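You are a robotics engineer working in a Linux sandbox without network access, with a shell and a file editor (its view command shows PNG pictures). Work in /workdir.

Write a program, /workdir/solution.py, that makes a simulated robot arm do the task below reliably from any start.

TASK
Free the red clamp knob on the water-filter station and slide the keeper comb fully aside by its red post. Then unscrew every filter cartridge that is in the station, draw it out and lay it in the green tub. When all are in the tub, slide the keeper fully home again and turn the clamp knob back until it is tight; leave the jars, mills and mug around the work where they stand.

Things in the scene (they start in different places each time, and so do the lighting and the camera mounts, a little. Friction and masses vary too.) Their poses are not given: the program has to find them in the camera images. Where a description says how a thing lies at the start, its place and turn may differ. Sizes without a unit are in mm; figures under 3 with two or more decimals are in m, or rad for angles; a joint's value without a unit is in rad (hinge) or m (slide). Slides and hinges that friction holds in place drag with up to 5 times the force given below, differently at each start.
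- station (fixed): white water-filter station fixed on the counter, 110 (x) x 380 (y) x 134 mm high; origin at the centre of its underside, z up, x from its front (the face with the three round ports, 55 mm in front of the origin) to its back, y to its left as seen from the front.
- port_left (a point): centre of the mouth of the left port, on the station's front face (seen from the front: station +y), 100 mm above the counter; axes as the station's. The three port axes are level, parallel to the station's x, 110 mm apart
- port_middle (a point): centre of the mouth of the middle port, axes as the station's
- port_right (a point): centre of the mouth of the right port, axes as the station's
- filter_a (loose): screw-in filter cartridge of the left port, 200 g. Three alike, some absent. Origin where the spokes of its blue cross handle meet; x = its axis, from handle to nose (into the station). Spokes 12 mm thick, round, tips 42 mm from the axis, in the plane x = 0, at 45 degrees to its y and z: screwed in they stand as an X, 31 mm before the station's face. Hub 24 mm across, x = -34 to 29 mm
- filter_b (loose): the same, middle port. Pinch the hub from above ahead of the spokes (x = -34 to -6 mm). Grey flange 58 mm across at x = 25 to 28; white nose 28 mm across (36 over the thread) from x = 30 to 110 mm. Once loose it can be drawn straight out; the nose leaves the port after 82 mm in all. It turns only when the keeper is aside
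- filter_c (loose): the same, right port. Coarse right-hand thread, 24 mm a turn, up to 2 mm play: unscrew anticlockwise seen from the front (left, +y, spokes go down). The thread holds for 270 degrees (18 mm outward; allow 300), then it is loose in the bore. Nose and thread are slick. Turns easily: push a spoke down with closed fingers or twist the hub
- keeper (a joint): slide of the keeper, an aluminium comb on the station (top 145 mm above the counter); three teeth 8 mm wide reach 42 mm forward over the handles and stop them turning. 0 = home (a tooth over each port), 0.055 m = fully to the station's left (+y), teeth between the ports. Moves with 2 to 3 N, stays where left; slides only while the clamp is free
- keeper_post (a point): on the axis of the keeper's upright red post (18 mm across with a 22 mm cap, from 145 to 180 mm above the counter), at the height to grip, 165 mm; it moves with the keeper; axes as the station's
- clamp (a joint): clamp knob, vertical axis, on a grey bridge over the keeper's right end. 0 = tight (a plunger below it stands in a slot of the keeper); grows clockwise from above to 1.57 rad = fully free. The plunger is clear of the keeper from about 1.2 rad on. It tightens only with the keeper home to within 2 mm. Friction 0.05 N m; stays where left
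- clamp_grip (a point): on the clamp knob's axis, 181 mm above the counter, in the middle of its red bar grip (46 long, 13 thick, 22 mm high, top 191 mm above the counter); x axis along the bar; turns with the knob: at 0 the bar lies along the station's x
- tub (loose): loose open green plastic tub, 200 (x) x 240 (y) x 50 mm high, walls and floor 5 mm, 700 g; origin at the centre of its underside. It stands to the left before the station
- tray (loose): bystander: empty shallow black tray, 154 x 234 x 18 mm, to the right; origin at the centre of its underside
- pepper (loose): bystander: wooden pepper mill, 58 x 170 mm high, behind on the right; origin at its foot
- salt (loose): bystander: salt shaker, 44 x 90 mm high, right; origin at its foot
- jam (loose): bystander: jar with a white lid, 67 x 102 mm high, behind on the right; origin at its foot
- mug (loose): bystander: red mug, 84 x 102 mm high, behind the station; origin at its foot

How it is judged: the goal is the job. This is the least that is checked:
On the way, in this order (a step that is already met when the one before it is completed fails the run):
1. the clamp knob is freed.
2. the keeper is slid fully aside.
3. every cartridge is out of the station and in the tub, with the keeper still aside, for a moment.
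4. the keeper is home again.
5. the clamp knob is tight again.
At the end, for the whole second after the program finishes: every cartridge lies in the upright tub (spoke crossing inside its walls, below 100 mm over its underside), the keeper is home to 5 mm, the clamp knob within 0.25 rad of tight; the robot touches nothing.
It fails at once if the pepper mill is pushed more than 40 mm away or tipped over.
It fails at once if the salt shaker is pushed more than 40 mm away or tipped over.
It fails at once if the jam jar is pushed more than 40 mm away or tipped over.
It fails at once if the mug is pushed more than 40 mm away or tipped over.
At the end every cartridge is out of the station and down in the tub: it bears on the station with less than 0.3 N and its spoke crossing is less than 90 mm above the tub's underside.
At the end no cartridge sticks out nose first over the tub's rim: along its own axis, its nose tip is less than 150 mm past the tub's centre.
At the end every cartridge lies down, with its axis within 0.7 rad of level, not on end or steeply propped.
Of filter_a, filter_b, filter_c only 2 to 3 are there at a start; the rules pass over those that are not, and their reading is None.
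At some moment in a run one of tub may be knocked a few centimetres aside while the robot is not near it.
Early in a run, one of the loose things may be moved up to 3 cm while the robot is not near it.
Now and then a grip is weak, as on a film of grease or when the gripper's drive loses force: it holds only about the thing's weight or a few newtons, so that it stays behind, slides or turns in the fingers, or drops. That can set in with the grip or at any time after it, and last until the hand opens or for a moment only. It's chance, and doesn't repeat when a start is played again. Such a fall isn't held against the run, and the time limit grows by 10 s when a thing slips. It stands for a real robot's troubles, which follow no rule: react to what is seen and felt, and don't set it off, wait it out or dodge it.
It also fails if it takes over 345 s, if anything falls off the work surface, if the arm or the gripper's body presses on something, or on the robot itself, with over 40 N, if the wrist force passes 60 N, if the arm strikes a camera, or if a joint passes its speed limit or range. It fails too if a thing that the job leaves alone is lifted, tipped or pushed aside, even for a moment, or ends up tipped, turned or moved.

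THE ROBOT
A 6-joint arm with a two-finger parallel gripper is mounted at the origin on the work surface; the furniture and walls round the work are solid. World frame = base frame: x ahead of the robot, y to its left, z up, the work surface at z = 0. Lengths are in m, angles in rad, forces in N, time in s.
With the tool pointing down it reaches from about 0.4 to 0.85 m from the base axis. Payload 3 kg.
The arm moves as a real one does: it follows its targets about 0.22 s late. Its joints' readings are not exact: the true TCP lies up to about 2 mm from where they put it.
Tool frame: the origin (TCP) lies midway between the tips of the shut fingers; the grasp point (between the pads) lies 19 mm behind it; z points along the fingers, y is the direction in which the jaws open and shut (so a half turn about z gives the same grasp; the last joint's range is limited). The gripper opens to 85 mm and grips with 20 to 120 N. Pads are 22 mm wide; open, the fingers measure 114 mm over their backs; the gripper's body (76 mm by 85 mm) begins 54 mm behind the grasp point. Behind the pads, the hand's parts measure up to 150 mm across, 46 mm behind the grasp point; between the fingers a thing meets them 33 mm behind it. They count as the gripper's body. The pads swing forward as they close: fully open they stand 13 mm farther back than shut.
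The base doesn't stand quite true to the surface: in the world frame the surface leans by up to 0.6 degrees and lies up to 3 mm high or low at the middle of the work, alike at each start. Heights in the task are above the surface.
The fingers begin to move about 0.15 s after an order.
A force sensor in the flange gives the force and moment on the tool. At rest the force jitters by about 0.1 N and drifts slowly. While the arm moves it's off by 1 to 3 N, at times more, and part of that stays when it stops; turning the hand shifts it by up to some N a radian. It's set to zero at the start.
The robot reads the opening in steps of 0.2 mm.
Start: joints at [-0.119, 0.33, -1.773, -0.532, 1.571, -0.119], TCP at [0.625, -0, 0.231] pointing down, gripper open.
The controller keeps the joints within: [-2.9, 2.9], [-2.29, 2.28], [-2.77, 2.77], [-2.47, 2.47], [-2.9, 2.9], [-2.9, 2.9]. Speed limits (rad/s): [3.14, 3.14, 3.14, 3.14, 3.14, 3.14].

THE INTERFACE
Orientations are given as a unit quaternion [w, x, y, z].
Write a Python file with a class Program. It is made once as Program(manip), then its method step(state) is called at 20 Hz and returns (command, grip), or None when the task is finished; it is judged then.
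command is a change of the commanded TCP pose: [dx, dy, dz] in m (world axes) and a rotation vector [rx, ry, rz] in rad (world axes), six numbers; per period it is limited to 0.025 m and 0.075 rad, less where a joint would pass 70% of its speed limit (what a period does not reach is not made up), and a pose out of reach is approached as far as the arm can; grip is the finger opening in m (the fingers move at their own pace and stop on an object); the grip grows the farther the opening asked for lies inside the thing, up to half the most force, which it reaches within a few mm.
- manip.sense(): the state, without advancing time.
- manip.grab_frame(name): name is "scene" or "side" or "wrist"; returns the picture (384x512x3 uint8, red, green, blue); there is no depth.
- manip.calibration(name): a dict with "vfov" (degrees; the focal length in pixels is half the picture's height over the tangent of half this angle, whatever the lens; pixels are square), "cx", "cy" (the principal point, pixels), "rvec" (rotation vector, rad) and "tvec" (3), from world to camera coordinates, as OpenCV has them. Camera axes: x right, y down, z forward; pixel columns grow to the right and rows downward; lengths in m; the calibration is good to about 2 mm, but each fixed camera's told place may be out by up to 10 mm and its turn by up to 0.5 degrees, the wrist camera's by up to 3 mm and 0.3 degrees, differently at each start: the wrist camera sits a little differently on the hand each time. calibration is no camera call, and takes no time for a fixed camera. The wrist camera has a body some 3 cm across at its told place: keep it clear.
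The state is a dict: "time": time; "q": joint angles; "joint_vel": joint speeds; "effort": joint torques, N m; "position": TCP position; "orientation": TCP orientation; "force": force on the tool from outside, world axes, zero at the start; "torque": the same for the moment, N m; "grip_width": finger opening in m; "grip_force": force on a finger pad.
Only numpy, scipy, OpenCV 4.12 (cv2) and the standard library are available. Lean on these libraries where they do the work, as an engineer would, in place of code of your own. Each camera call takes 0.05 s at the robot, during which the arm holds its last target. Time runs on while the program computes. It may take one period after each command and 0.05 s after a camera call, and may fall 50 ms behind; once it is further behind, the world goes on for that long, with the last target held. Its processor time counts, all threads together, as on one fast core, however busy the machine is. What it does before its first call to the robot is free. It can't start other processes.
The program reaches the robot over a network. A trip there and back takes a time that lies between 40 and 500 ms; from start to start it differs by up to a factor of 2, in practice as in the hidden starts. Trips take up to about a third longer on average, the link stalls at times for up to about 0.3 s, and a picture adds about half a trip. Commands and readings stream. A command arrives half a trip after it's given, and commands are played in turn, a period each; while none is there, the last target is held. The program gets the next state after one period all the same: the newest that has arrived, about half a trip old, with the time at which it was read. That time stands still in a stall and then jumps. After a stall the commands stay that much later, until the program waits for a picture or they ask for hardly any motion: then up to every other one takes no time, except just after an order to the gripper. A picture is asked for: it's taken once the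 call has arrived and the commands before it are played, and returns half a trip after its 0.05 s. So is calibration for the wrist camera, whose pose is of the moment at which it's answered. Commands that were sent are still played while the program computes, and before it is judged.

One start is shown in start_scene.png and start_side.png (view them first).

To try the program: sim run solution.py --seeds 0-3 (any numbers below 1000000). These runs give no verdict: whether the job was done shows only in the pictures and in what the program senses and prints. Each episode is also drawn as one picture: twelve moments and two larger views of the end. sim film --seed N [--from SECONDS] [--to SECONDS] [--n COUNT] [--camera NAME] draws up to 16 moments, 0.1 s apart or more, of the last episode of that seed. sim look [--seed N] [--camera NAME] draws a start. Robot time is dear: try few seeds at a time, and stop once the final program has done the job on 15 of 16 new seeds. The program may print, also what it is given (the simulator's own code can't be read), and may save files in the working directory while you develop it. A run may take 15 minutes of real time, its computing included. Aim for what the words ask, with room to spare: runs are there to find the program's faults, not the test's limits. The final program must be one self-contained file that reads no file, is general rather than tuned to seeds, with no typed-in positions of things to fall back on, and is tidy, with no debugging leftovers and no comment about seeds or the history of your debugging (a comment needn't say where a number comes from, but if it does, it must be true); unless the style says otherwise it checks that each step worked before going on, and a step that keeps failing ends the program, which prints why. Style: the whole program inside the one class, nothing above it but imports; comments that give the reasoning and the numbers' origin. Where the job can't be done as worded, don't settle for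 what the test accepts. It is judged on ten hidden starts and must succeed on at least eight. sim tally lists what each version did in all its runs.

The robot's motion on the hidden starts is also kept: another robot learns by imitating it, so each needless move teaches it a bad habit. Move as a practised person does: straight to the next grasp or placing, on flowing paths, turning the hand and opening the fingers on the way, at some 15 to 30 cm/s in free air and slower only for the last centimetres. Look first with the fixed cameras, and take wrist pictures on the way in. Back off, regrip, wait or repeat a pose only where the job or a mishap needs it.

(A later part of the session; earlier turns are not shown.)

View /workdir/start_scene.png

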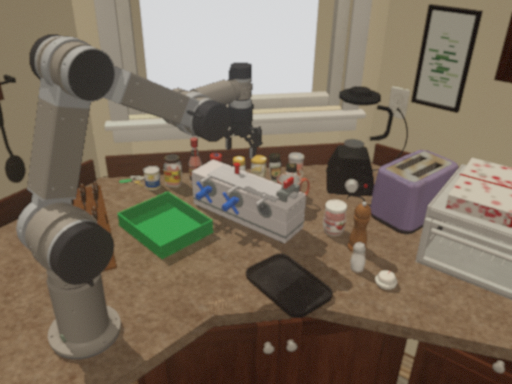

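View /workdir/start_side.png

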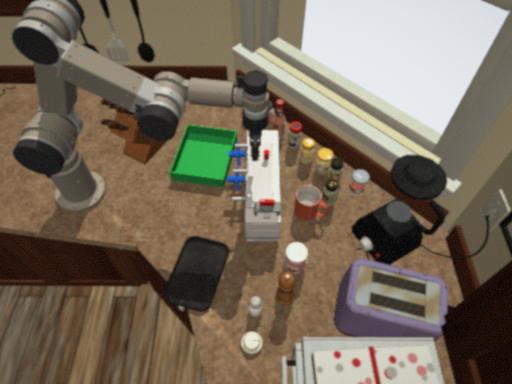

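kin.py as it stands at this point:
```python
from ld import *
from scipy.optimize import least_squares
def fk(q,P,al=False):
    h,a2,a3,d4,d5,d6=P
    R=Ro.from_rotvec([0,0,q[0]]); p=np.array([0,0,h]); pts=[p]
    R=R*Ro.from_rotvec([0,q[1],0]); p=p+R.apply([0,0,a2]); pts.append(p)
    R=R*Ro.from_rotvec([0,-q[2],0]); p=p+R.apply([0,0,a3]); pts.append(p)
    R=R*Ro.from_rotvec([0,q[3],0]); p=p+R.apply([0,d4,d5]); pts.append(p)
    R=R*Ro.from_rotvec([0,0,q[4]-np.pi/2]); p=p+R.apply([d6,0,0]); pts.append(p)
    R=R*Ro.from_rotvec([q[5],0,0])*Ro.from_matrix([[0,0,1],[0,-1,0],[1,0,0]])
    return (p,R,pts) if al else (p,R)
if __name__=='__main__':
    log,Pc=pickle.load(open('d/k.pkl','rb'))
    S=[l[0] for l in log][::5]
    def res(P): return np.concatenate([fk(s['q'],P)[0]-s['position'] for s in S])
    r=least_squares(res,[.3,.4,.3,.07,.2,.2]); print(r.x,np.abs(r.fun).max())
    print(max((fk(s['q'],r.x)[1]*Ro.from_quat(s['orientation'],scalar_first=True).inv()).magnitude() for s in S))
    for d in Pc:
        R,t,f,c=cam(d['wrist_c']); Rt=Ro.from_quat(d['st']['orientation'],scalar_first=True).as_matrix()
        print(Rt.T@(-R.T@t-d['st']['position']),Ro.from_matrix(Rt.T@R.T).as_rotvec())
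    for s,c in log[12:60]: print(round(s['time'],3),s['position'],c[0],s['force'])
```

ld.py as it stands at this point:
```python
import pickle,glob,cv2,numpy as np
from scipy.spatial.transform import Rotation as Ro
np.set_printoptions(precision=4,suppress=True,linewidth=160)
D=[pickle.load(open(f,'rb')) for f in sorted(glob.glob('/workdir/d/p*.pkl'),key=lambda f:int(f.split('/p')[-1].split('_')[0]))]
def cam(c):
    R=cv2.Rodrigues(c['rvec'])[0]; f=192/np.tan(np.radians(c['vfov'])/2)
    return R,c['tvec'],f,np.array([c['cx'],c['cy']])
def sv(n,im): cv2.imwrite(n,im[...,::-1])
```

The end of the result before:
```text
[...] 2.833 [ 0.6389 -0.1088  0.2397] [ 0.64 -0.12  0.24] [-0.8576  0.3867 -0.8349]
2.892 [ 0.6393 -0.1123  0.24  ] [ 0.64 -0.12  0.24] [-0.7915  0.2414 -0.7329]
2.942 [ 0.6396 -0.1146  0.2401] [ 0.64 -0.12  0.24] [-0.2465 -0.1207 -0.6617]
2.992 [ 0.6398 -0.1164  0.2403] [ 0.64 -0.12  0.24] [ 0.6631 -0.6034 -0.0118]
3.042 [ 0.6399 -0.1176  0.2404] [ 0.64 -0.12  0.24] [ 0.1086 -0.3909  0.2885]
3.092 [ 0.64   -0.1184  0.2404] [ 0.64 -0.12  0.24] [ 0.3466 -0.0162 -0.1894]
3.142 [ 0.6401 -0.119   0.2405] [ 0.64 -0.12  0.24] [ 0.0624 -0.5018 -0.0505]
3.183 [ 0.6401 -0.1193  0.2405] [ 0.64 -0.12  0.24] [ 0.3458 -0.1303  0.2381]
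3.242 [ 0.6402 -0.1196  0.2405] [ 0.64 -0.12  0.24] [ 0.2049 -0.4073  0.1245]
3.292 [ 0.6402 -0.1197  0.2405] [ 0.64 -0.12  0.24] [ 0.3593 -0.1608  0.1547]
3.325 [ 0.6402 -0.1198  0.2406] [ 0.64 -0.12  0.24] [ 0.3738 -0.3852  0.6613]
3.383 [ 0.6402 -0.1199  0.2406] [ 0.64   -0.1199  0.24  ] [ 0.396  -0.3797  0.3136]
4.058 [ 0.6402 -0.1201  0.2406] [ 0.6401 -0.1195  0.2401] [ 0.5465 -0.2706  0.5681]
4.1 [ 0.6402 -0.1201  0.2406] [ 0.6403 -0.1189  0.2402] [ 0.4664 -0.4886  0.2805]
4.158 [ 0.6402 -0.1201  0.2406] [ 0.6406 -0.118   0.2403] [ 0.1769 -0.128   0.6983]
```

```bash
cd /workdir; cat >> kin.py <<'E'
P=[0.2755,0.3619,0.3148,0.0742,0.232,0.2269]
def ori(yaw=0,pitch=0,roll=0): return Ro.from_euler('x',roll,degrees=True)*Ro.from_euler('y',-pitch,degrees=True)*Ro.from_euler('z',yaw,degrees=True)*Ro.from_quat([1,0,0,0])
def ik(p,R,q0=[-0.119,0.33,-1.773,-0.532,1.571,-0.119]):
    def r(q):
        a,b=fk(q,P); return np.r_[a-p,0.3*(b*R.inv()).as_rotvec()]
    s=least_squares(r,q0); return s.x,np.abs(s.fun).max()
E
python3 -c "
from kin import *
def bp(d,uv,z):
    R,t,f,c=cam(d['wrist_c']); o=-R.T@t; r=R.T@np.r_[(np.array(uv)-c)/f,1]; return o+r*(z-o[2])/r[2]
for d in D:
    im=d['wrist'].astype(int); m=((im[...,0]>2.5*im[...,1])&(im[...,0]>120)).astype(np.uint8); m[:70]=0; m[:,:100]=0;m[:,300:]=0
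    y,x=np.nonzero(m); print(bp(d,[x.mean(),y.mean()],0.18))
for x in (0.54,0.57):
 for pitch in (0,15,25,35,45):
  for roll in (0,-50,50):
    q,e=ik([x,0,0.09],ori(0,pitch,roll)); print(x,pitch,roll,q,round(e,4),fk(q,P,1)[2][2])
"
```

```bash
cd /workdir; python3 -c "
from ld import *
log,P=pickle.load(open('d/k.pkl','rb'))
sv('m.png',cv2.resize(P[4]['wrist'],None,fx=3.5,fy=3.5,interpolation=cv2.INTER_CUBIC))
sv('m2.png',cv2.resize(P[2]['wrist'],None,fx=3.5,fy=3.5,interpolation=cv2.INTER_CUBIC))"
```

View /workdir/m.png

View /workdir/m2.png

```text
[0.6732 0.081  0.18  ]
[0.6873 0.0441 0.18  ]
[0.6651 0.045  0.18  ]
[0.6748 0.0461 0.18  ]
[0.6977 0.0601 0.18  ]
[0.6811 0.0506 0.18  ]
[0.6929 0.0792 0.18  ]
[0.6854 0.0872 0.18  ]
0.54 0 0 [-0.1378  0.4663 -2.2138 -1.1093  1.5708 -0.1378] 0.0 [ 0.3    -0.0416  0.3169]
0.54 0 -50 [ 0.1802  0.6109 -2.1122 -0.9418  0.7172  0.2762] 0.0 [0.3301 0.0601 0.2843]
0.54 0 50 [-0.4426  0.4878 -2.0211 -0.4662  2.3354 -0.6353] 0.0 [ 0.3215 -0.1524  0.3413]
0.54 15 0 [-0.1548  0.6527 -2.3888 -1.7295  1.6107 -0.1496] 0.0 [ 0.2482 -0.0387  0.2498]
0.54 15 -50 [ 0.1896  0.8893 -2.2679 -1.7692  0.6834 -0.0201] 0.0 [0.2712 0.052  0.1887]
0.54 15 50 [-0.4817  0.5821 -2.312  -1.1426  2.4585 -0.4452] 0.0 [ 0.2446 -0.1279  0.2726]
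0.54 25 0 [-0.1679  0.8669 -2.4304 -2.1574  1.6415 -0.1524] 0.0 [ 0.2239 -0.0379  0.1987]
0.54 25 -50 [ 0.1827  1.1435 -2.2282 -2.262   0.7082 -0.2385] 0.0 [0.2533 0.0468 0.119 ]
0.54 25 50 [-0.499   0.8298 -2.4173 -1.7429  2.5181 -0.2588] 0.0 [ 0.2053 -0.1119  0.2067]
0.54 35 0 [-0.182   1.1023 -2.3993 -2.5339  1.6748 -0.1497] 0.0 [ 0.2085 -0.0384  0.1443]
0.54 35 -50 [ 0.1625  1.3504 -2.1132 -2.6157  0.7784 -0.4432] 0.0 [0.2502 0.041  0.056 ]
0.54 35 50 [-0.5062  1.1659 -2.375  -2.3287  2.5444 -0.0229] 0.0 [ 0.1839 -0.1019  0.128 ]
0.54 45 0 [-0.1968  1.3113 -2.3025 -2.8187  1.7095 -0.14  ] 0.0 [ 0.2026 -0.0404  0.088 ]
0.54 45 -50 [ 0.1261  1.4984 -1.9806 -2.8566  0.894  -0.6129] 0.0 [0.2547 0.0323 0.0046]
0.54 45 50 [-0.5002  1.4286 -2.2023 -2.731   2.5226  0.2369] 0.0 [ 0.1845 -0.1008  0.0489]
0.57 0 0 [-0.1305  0.5136 -2.1119 -1.0547  1.5708 -0.1305] 0.0 [ 0.3303 -0.0434  0.3169]
0.57 0 -50 [ 0.1711  0.6558 -2.0134 -0.8982  0.7154  0.2627] 0.0 [0.3586 0.062  0.282 ]
0.57 0 50 [-0.4208  0.5461 -1.9286 -0.4509  2.3451 -0.6082] 0.0 [ 0.3493 -0.1563  0.3374]
0.57 15 0 [-0.1456  0.6694 -2.29   -1.6477  1.6084 -0.1407] 0.0 [ 0.2786 -0.0409  0.2497]
0.57 15 -50 [ 0.179   0.9021 -2.1713 -1.6981  0.6854 -0.0366] 0.0 [0.3005 0.0544 0.1858]
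0.57 15 50 [-0.4556  0.6335 -2.2204 -1.1342  2.4628 -0.4043] 0.0 [ 0.2726 -0.1336  0.2653]
0.57 25 0 [-0.1572  0.8549 -2.336  -2.0517  1.637  -0.1426] 0.0 [ 0.2544 -0.0403  0.1986]
0.57 25 -50 [ 0.1717  1.1334 -2.1367 -2.1719  0.7132 -0.2536] 0.0 [0.2832 0.0491 0.1166]
0.57 25 50 [-0.4699  0.8584 -2.3166 -1.711   2.5156 -0.2092] 0.0 [ 0.2348 -0.1192  0.1974]
0.57 35 0 [-0.1695  1.0678 -2.3126 -2.4137  1.6677 -0.1393] 0.0 [ 0.2391 -0.0409  0.1441]
0.57 35 -50 [ 0.1519  1.3294 -2.0293 -2.5188  0.7855 -0.4544] 0.0 [0.2803 0.0429 0.0546]
0.57 35 50 [-0.4742  1.1576 -2.2694 -2.258   2.5325  0.0294] 0.0 [ 0.216  -0.1109  0.1188]
0.57 45 0 [-0.1822  1.2679 -2.2241 -2.6982  1.6993 -0.1295] 0.0 [ 0.2334 -0.043   0.0878]
0.57 45 -50 [ 0.1171  1.4749 -1.9027 -2.7593  0.9013 -0.6196] 0.0 [0.2847 0.0335 0.0041]
0.57 45 50 [-0.466   1.4011 -2.1042 -2.6415  2.5008  0.2818] 0.0 [ 0.2186 -0.11    0.0424]
```

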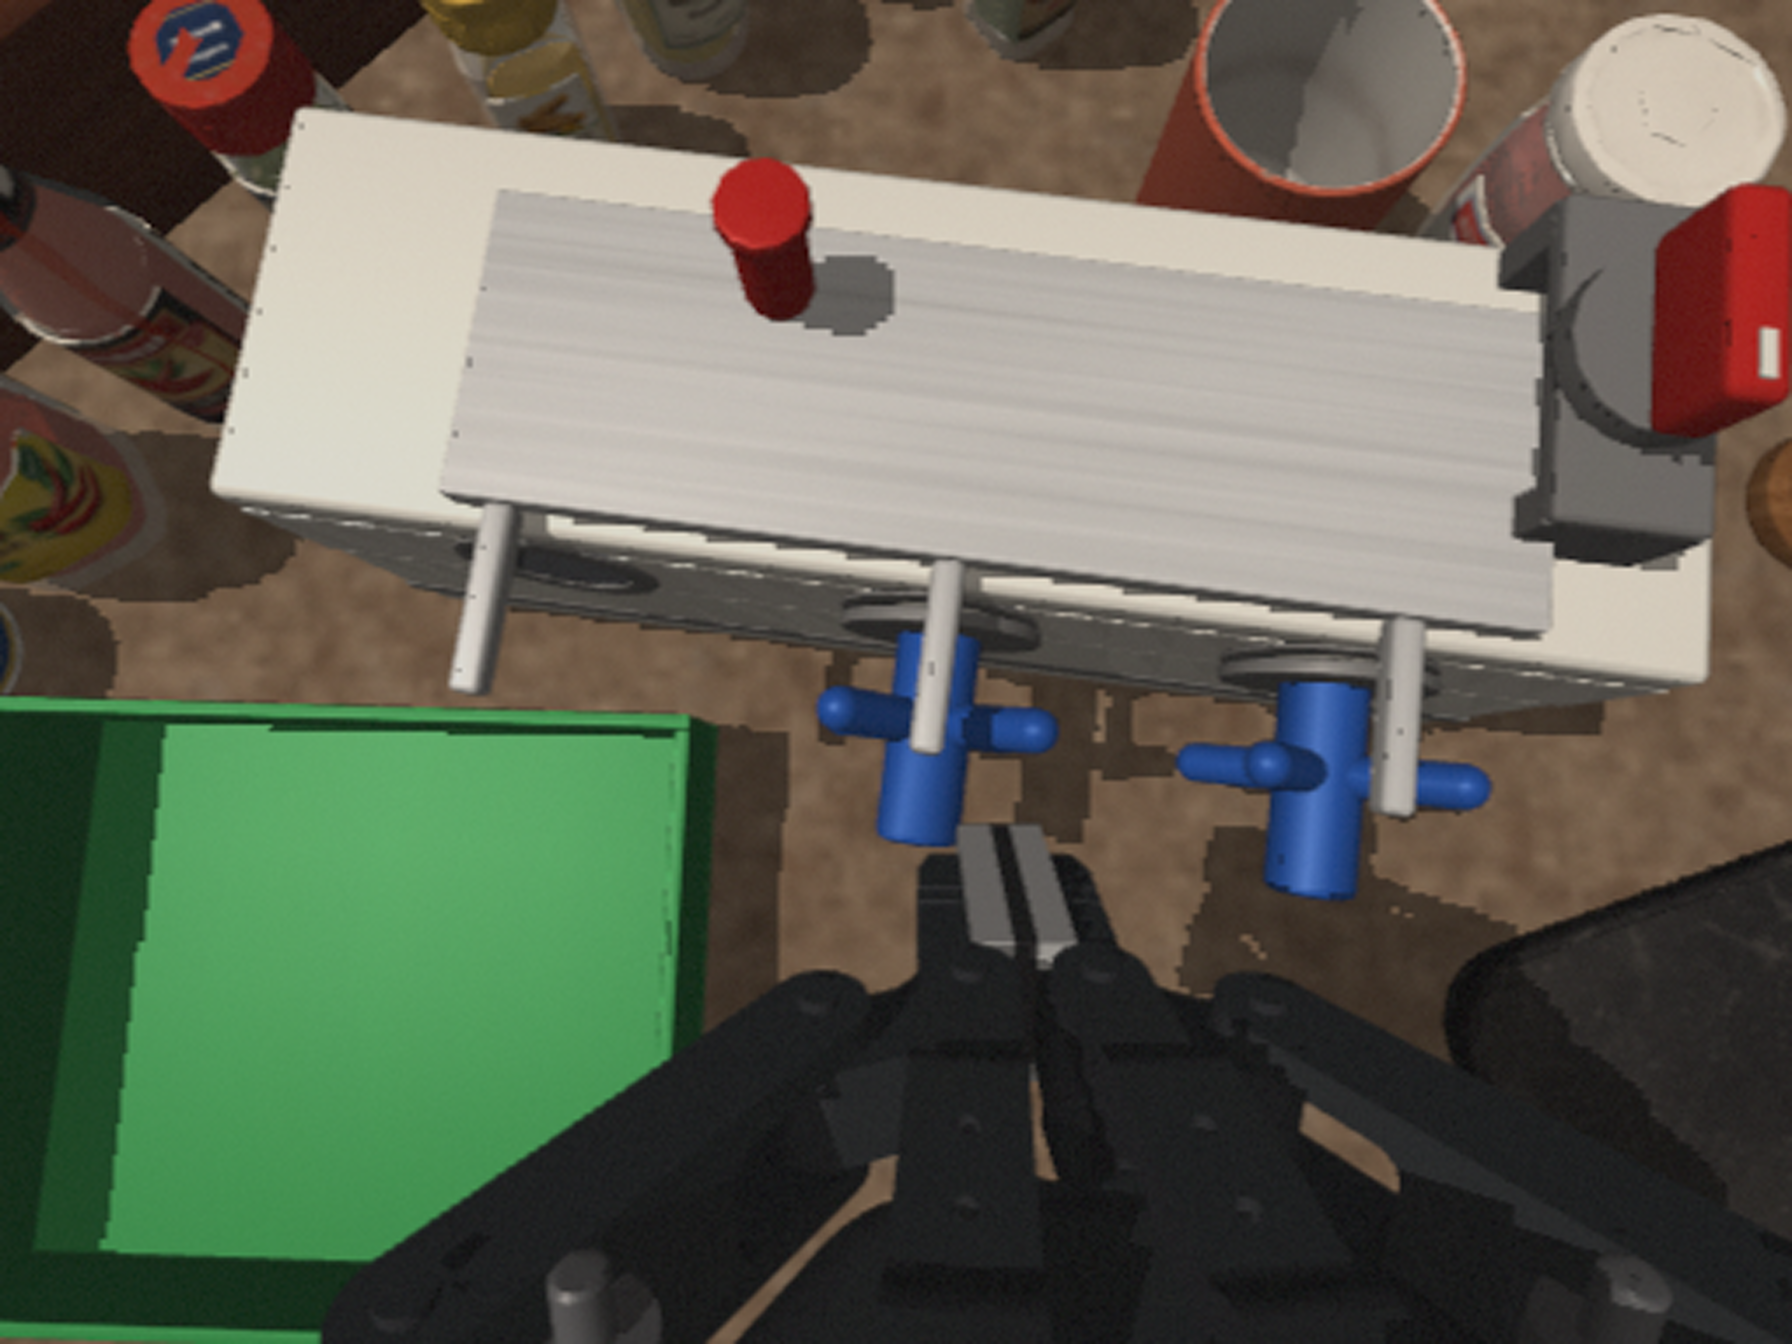

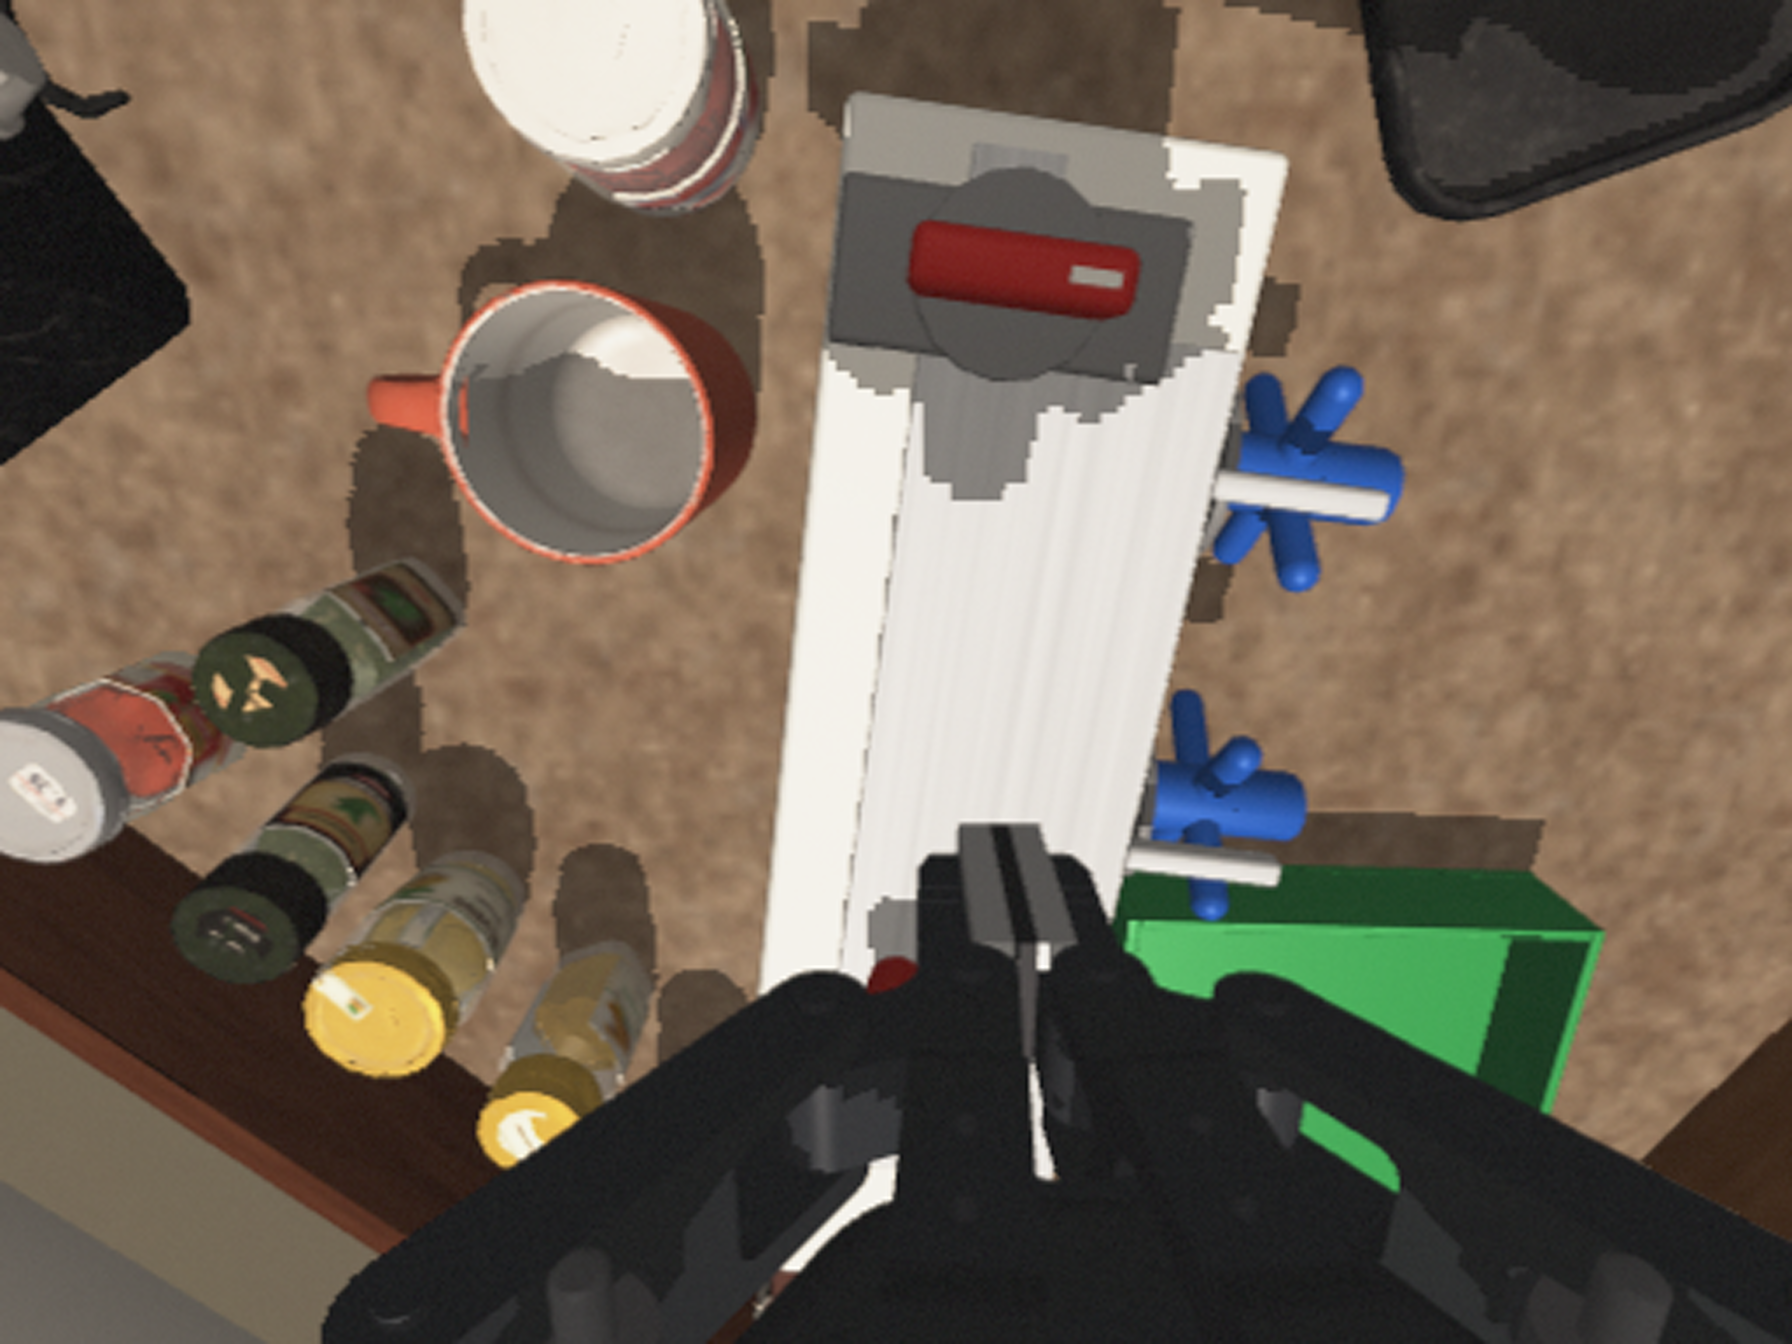

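```bash
cd /workdir; python3 -c "
from ld import *
g=lambda im:(255*(im/255.)**0.5).astype(np.uint8)
sv('m.png',np.vstack([np.hstack([cv2.resize(g(d['wrist'][230:384,130:470]),None,fx=2.7,fy=2.7,interpolation=cv2.INTER_CUBIC) for d in D[i:i+2]]) for i in (0,2,4,6)]))
"
```

View /workdir/m.png

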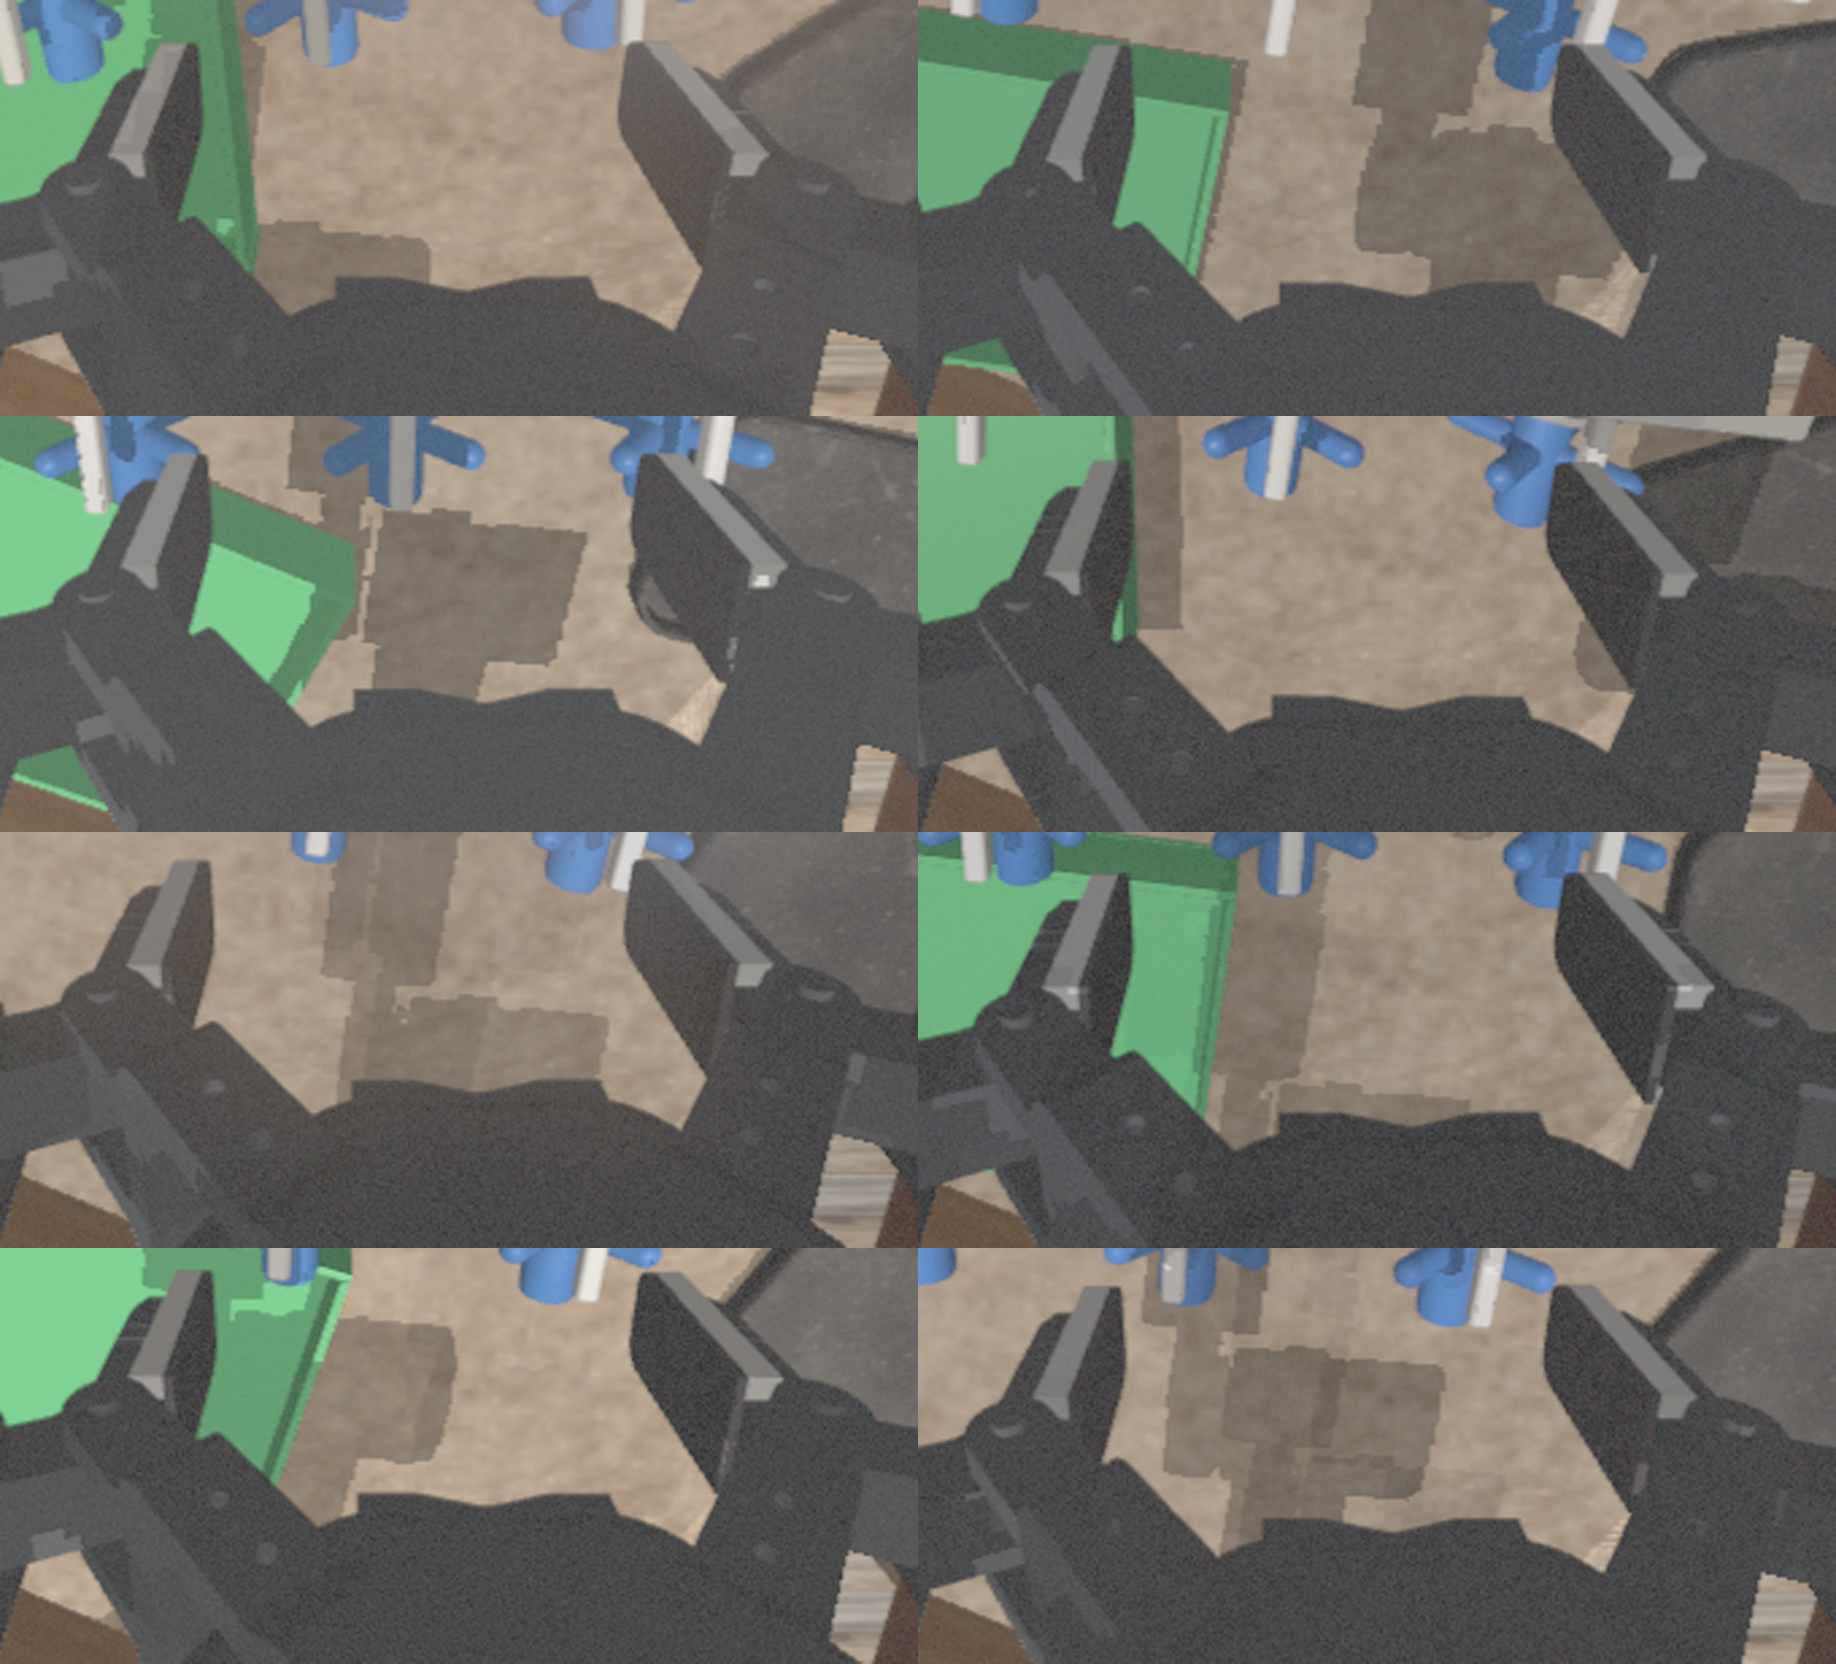

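```bash
cd /workdir; cat > meas.py <<'E'
from ld import *
from scipy.optimize import least_squares
log,PK=pickle.load(open('d/k.pkl','rb'))
def proj(X,R,t,f,c,k=0):
    Y=X@R.T+t; u=Y[:,:2]/Y[:,2:]; return u*(1+k*(u**2).sum(1,keepdims=True))*f+c
def bp(d,uv,z):
    R,t,f,c=cam(d['wrist_c']); o=-R.T@t; r=R.T@np.r_[(np.array(uv)-c)/f,1]; return o+r*(z-o[2])/r[2]
def toolcam(d):
    R,t,f,c=cam(d['wrist_c']); Rt=Ro.from_quat(d['st']['orientation'],scalar_first=True).as_matrix()
    return R@Rt,R@d['st']['position']+t,f,c
def samples(segs,n=None):
    P=[];T=[];I=[]
    for i,(a,b) in enumerate(segs):
        a=np.array(a,float);b=np.array(b,float); m=max(4,int(np.linalg.norm(b-a)/(n or .004)))
        for u in np.linspace(0,1,m): P.append(a+(b-a)*u);T.append((b-a)/np.linalg.norm(b-a));I.append(i)
    return np.array(P),np.array(T),np.array(I)
def search(g,p,p2,reach):
    t=p2-p;t/=np.linalg.norm(t,axis=1,keepdims=True); n=np.c_[-t[:,1],t[:,0]]
    s=np.arange(-reach,reach+.01,.25); q=(p[:,None]+s[None,:,None]*n[:,None]).astype(np.float32)
    v=cv2.remap(g,q[...,0],q[...,1],cv2.INTER_CUBIC,borderValue=np.nan)
    gr=v[:,4:]-v[:,:-4]; ok=np.isfinite(gr).all(1); gr=np.nan_to_num(gr); i=gr.argmax(1)
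    return p+s[2:-2][i][:,None]*n,n,gr.max(1)*ok
if __name__=='__main__':
    # straightness of long edges
    for d in D+PK[:2]:
        g=cv2.GaussianBlur(d['wrist'].min(2).astype(np.float32),(0,0),.7)
        m=(g>90).astype(np.uint8); n,l,st,_=cv2.connectedComponentsWithStats(cv2.morphologyEx(m,cv2.MORPH_CLOSE,np.ones((3,3)))); m=l==1+st[1:,4].argmax()
        xs=np.arange(90,400); ys=m[:,xs].argmax(0); p=np.c_[xs,ys].astype(float)
        q,n,s=search(g,p,p+[1,0],3); co=np.polyfit(q[:,0]-254,q[:,1],2); r=q[:,1]-np.polyval(co,q[:,0]-254)
        ok=abs(r)<1;co=np.polyfit(q[ok,0]-254,q[ok,1],2)
        print(co[2],co[0]*268.5**2/(co[2]-192.6),r.std())
    R,t,f,c=toolcam(D[0])
    ims=[]
    for d in D[:4]:
        im=cv2.resize((255*(d['wrist']/255.)**.5).astype(np.uint8),None,fx=5,fy=5,interpolation=cv2.INTER_CUBIC)
        for sg in (1,-1):
            for x in (.011,-.011):
              for y in (.0427,.0502):
                for z in (-.0133,-.0508):
                    u=proj(np.array([[x,sg*y,z]]),R,t,f,c)[0]*5+2; cv2.circle(im,tuple(int(a) for a in u),3,(255,0,0),-1)
        ims.append(im[1150:1800,800:2200])
    sv('m.png',np.vstack(ims[:3]))
E
python3 meas.py
```

View /workdir/m.png

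```text
84.67399699867565 -4.164298355658874e-05 0.14021720290741585
76.74075351565033 0.0009633921765734391 0.1414910259156098
100.5902546515717 -0.0025025062628541606 0.1484296233645699
93.15543193273554 -0.0013098922558765558 0.1376619950060974
65.95136372575357 0.00013400176993277318 0.15559725467771215
82.23556809225852 -0.0004596164582507415 0.13346680365389874
64.79092809246947 0.024821692807227506 8.618991327298527
82.65782221546998 0.0004461679199509303 0.15446725194624403
93.94726044384652 -0.0016513460546731442 0.1387475928392582
130.3389686008955 0.4181815216287773 29.127097975122712
```

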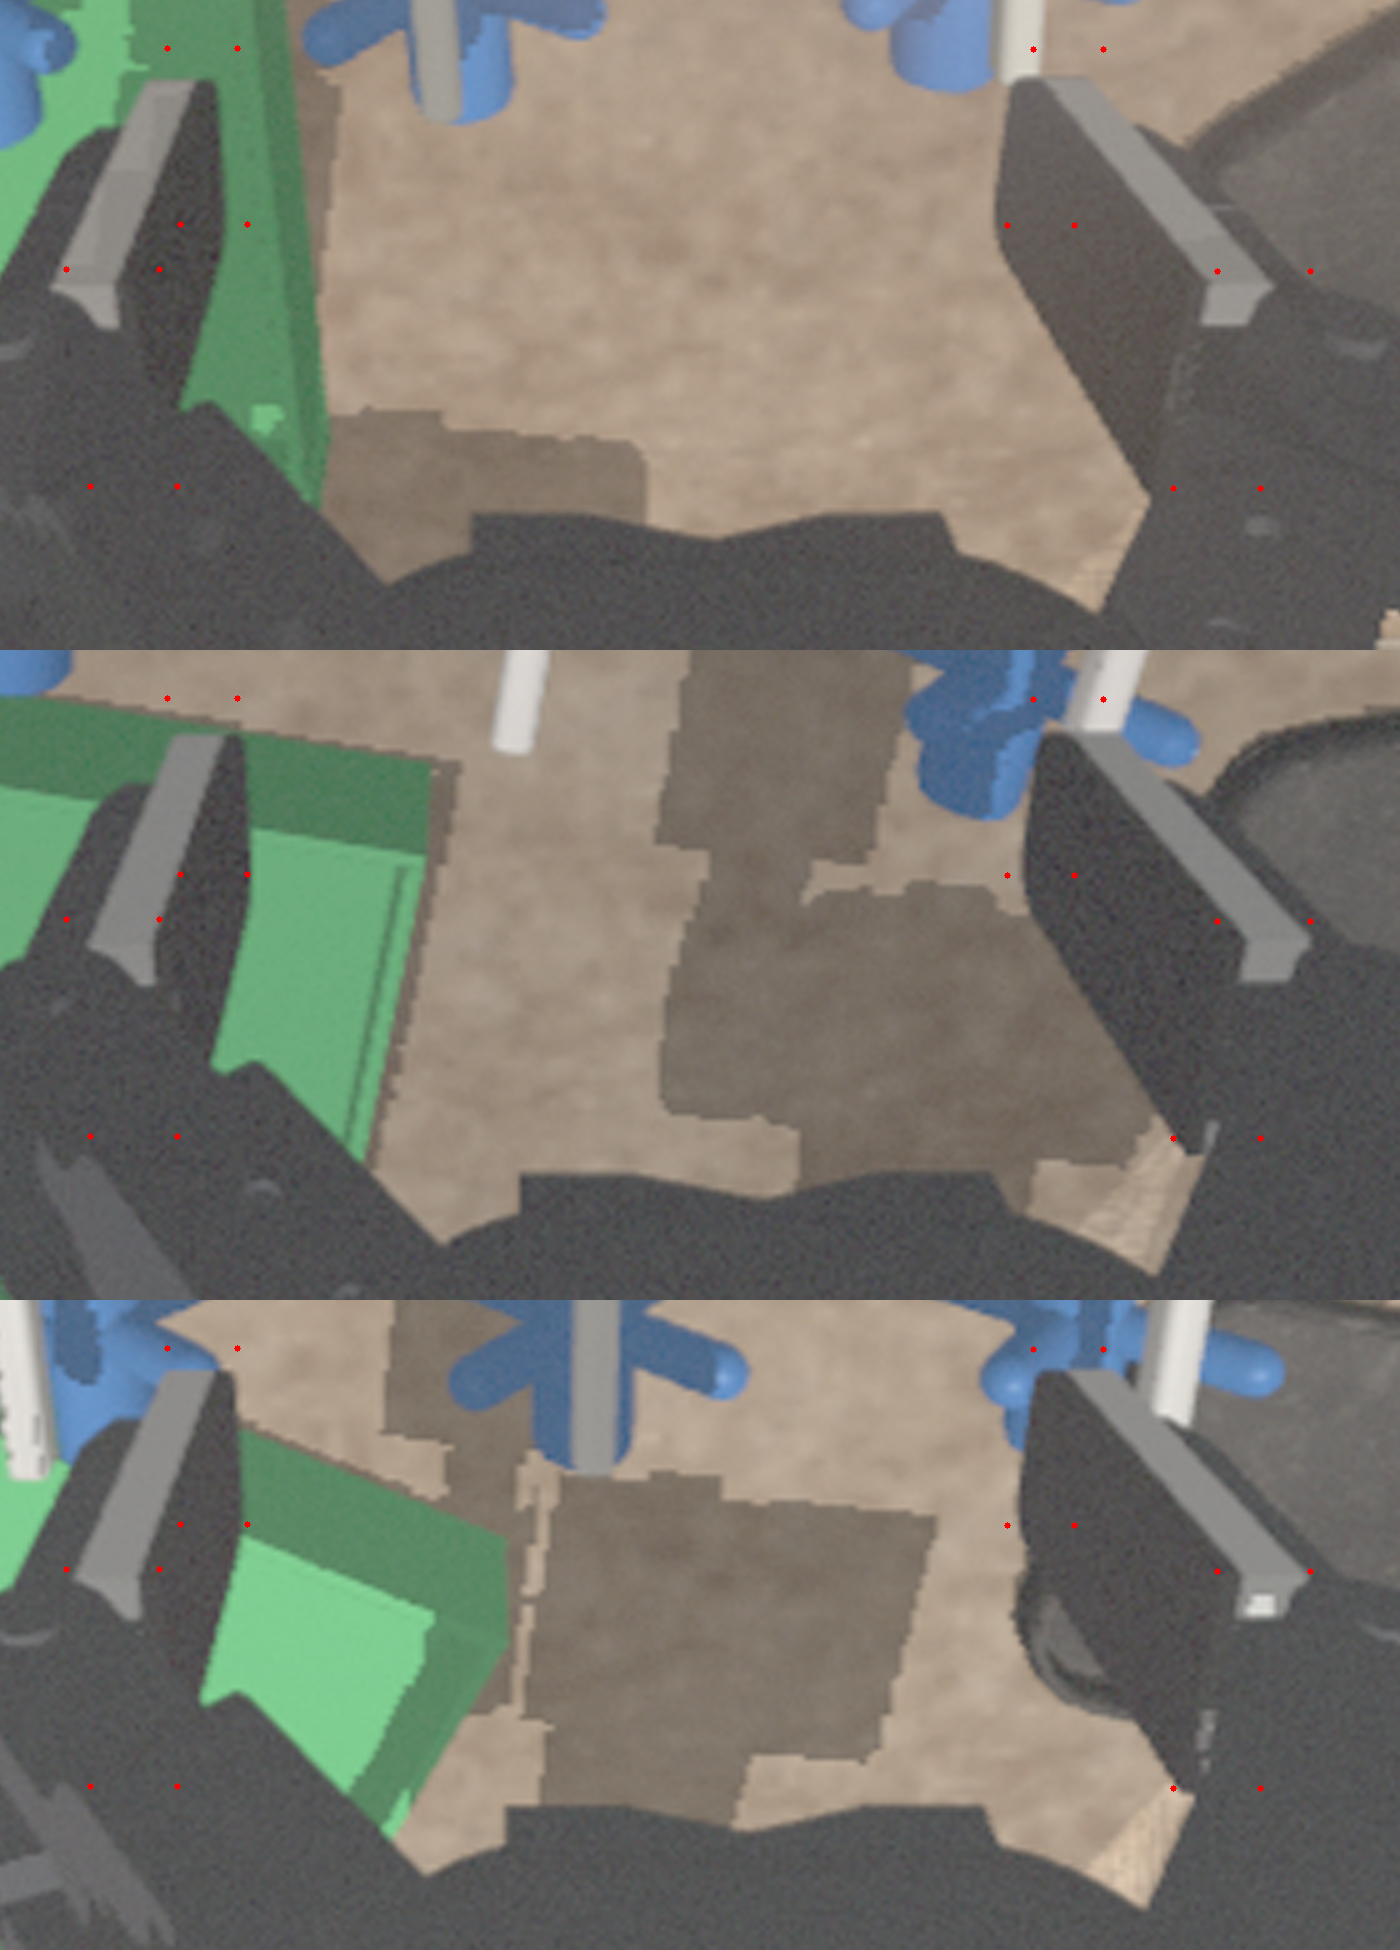

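```bash
cd /workdir; cat > bund.py <<'E'
from meas import *
def camw(d,m):
    R,t,f,c=toolcam(d); Rt=Ro.from_quat(d['st']['orientation'],scalar_first=True).as_matrix()
    o=-R.T@t+m[:3]; R=R@Ro.from_rotvec(m[3:6]).as_matrix().T
    Rw=R@Rt.T; return Rw,-Rw@(Rt@o+d['st']['position']),f,c
def toW(X,s): return X@(Ro.from_rotvec([s[4],s[5],0])*Ro.from_rotvec([0,0,s[3]])).as_matrix().T+s[:3]
def toS(X,s): return (X-s[:3])@(Ro.from_rotvec([s[4],s[5],0])*Ro.from_rotvec([0,0,s[3]])).as_matrix()
a,b,h=.055,.19,.134
# clockwise seen from above => normal inward
SEG=[((a,b-.006,h),(a,-.12,h)),((a,-.178,h),(a,-b+.004,h)),((a-.005,-b,h),(-a+.005,-b,h)),((-a,-b+.005,h),(-a,-.15,h)),((-a,.135,h),(-a,b-.005,h)),((-a+.005,b,h),(a-.005,b,h))]
X,T,I=samples(SEG)
def gray(d): return cv2.GaussianBlur(d['wrist'].min(2).astype(np.float32),(0,0),.7)
def fit(views,s,m,mp,reaches=(12,6,3,2,2),tilt=.006):
    x=np.r_[s,m]; m0=m.copy()
    for reach in reaches:
        obs=[]
        for d in views:
            C=camw(d,x[6:]); p=proj(toW(X,x),*C); q,n,st=search(gray(d),p,proj(toW(X+T*.001,x),*C),reach); ok=st>10
            obs.append((X[ok],q[ok],n[ok]))
        def res(x): return np.concatenate([((proj(toW(P,x),*camw(d,x[6:]))-q)*n).sum(1) for d,(P,q,n) in zip(views,obs)]+[(x[6:]-m0)/mp*.5,x[4:6]/tilt*.5])
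        r=least_squares(res,x,loss='soft_l1',f_scale=.5,x_scale=.001); x=r.x
    return x,r,obs
if __name__=='__main__':
    d=PK[0]; A=bp(d,[60,69],.134);B=bp(d,[461,237],.134);C=bp(d,[68,192],.134); yaw=np.arctan2(*(C-B)[[1,0]])-np.pi/2
    s=np.r_[((A+B)/2)[:2],0,yaw,0,0]
    x,r,obs=fit(PK,s,np.zeros(6),np.r_[[.005]*3,[.005]*3]); print(x*1000,np.median(abs(r.fun)))
    pickle.dump(x,open('d/x.pk','wb'))
    ims=[]
    for d,(P,q,n) in zip(PK,obs):
        im=d['wrist'].copy(); p=proj(toW(P,x),*camw(d,x[6:])); e=((p-q)*n).sum(1); print(np.round([np.median(e[(abs(P[:,k]-v)<1e-6)]) if (abs(P[:,k]-v)<1e-6).any() else 9 for k,v in ((0,a),(0,-a),(1,b),(1,-b))],2))
        for u in p: cv2.circle(im,tuple(np.round(u).astype(int)),1,(255,0,255),-1)
        ims.append(im)
    sv('m.png',np.vstack([np.hstack(ims[:3]),np.hstack(ims[3:])]))
    def tri(L):
        def res(P): return np.concatenate([proj(toW(P[None],x),*camw(PK[i],x[6:]))[0]-uv for i,uv in L])
        r=least_squares(res,[0,0,.1]); return r.x*1000,r.fun.round(1)
    f=lambda u,v:(np.array([u,v])+.5)/3.5-.5
    print('post',tri([(4,f(762,204)),(0,[215,148.5]),(1,[62,166]),(3,[399,48])]))
    print('tooth',tri([(4,f(1397,812)),(2,f(1387,506))]),tri([(4,f(925,749)),(2,f(1279,874))]))
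    print('mark',tri([(4,f(1769,353)),(2,f(1096,277))]))
    def onz(i,uv,z):
        R,t,ff,c=camw(PK[i],x[6:]); o=toS(-R.T@t,x); r=toS(-R.T@t+R.T@np.r_[(uv-c)/ff,1],x)-o; return 1000*(o+r*(z-o[2])/r[2])
    print('knob',onz(2,f(1024,270),.19),onz(2,f(911,256),.189),onz(2,f(1137,284),.189))
    print('keeper',[onz(4,f(*u),.145) for u in ((500,190),(443,490),(1550,628))])
    print('hubend',onz(4,f(1311,893),.1),onz(2,f(1402,485),.1))
    R,t,ff,c=toolcam(PK[2]); print(proj(np.array([[.011,0,0],[.011,0,-.0375]])-x[6:9],R,t,ff,c)*3.5)
E
python3 bund.py
```

View /workdir/m.png

```text
[ 658.9725   -1.2314    0.0288 -128.0919   -0.6425   -1.3003    1.5871    1.1361   -2.2045    7.9686    5.298     2.3542] 0.24786333117423948
[ 0.01 -0.37  0.99  1.17]
[-0.25 -0.48  9.   -0.47]
[ 0.01 -0.01 -0.68 -0.01]
[ 9.   -0.26 -0.26  9.  ]
[-0.26 -0.54 -0.29  0.55]
[ 0.23 -0.75  9.   -0.36]
post (array([ 12.2368,  49.3884, 181.4327]), array([-1.3, -0.6, -0. ,  0.7,  1.5,  0.6, -0.1, -0.8]))
tooth (array([ -96.3639, -110.1195,  147.015 ]), array([-0.1, -0.1,  0.2, -0.1])) (array([-96.013 ,  -0.8564, 146.5724]), array([-0.2, -0.2,  0.3, -0.2]))
mark (array([  -2.3472, -149.8612,  194.2231]), array([-0.6, -0.8,  0.8, -0.6]))
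knob [  11.9817 -149.3831  190.    ] [  34.8671 -149.2053  189.    ] [ -11.2772 -149.7864  189.    ]
keeper [array([ 30.9273, 124.149 , 145.    ]), array([-48.6881, 123.6094, 145.    ]), array([ -48.4695, -144.3085,  145.    ])]
hubend [-119.3157 -112.5958  100.    ] [-123.7669 -113.7339  100.    ]
[[ 985.7014  802.8732]
 [1013.234   928.4453]]
```

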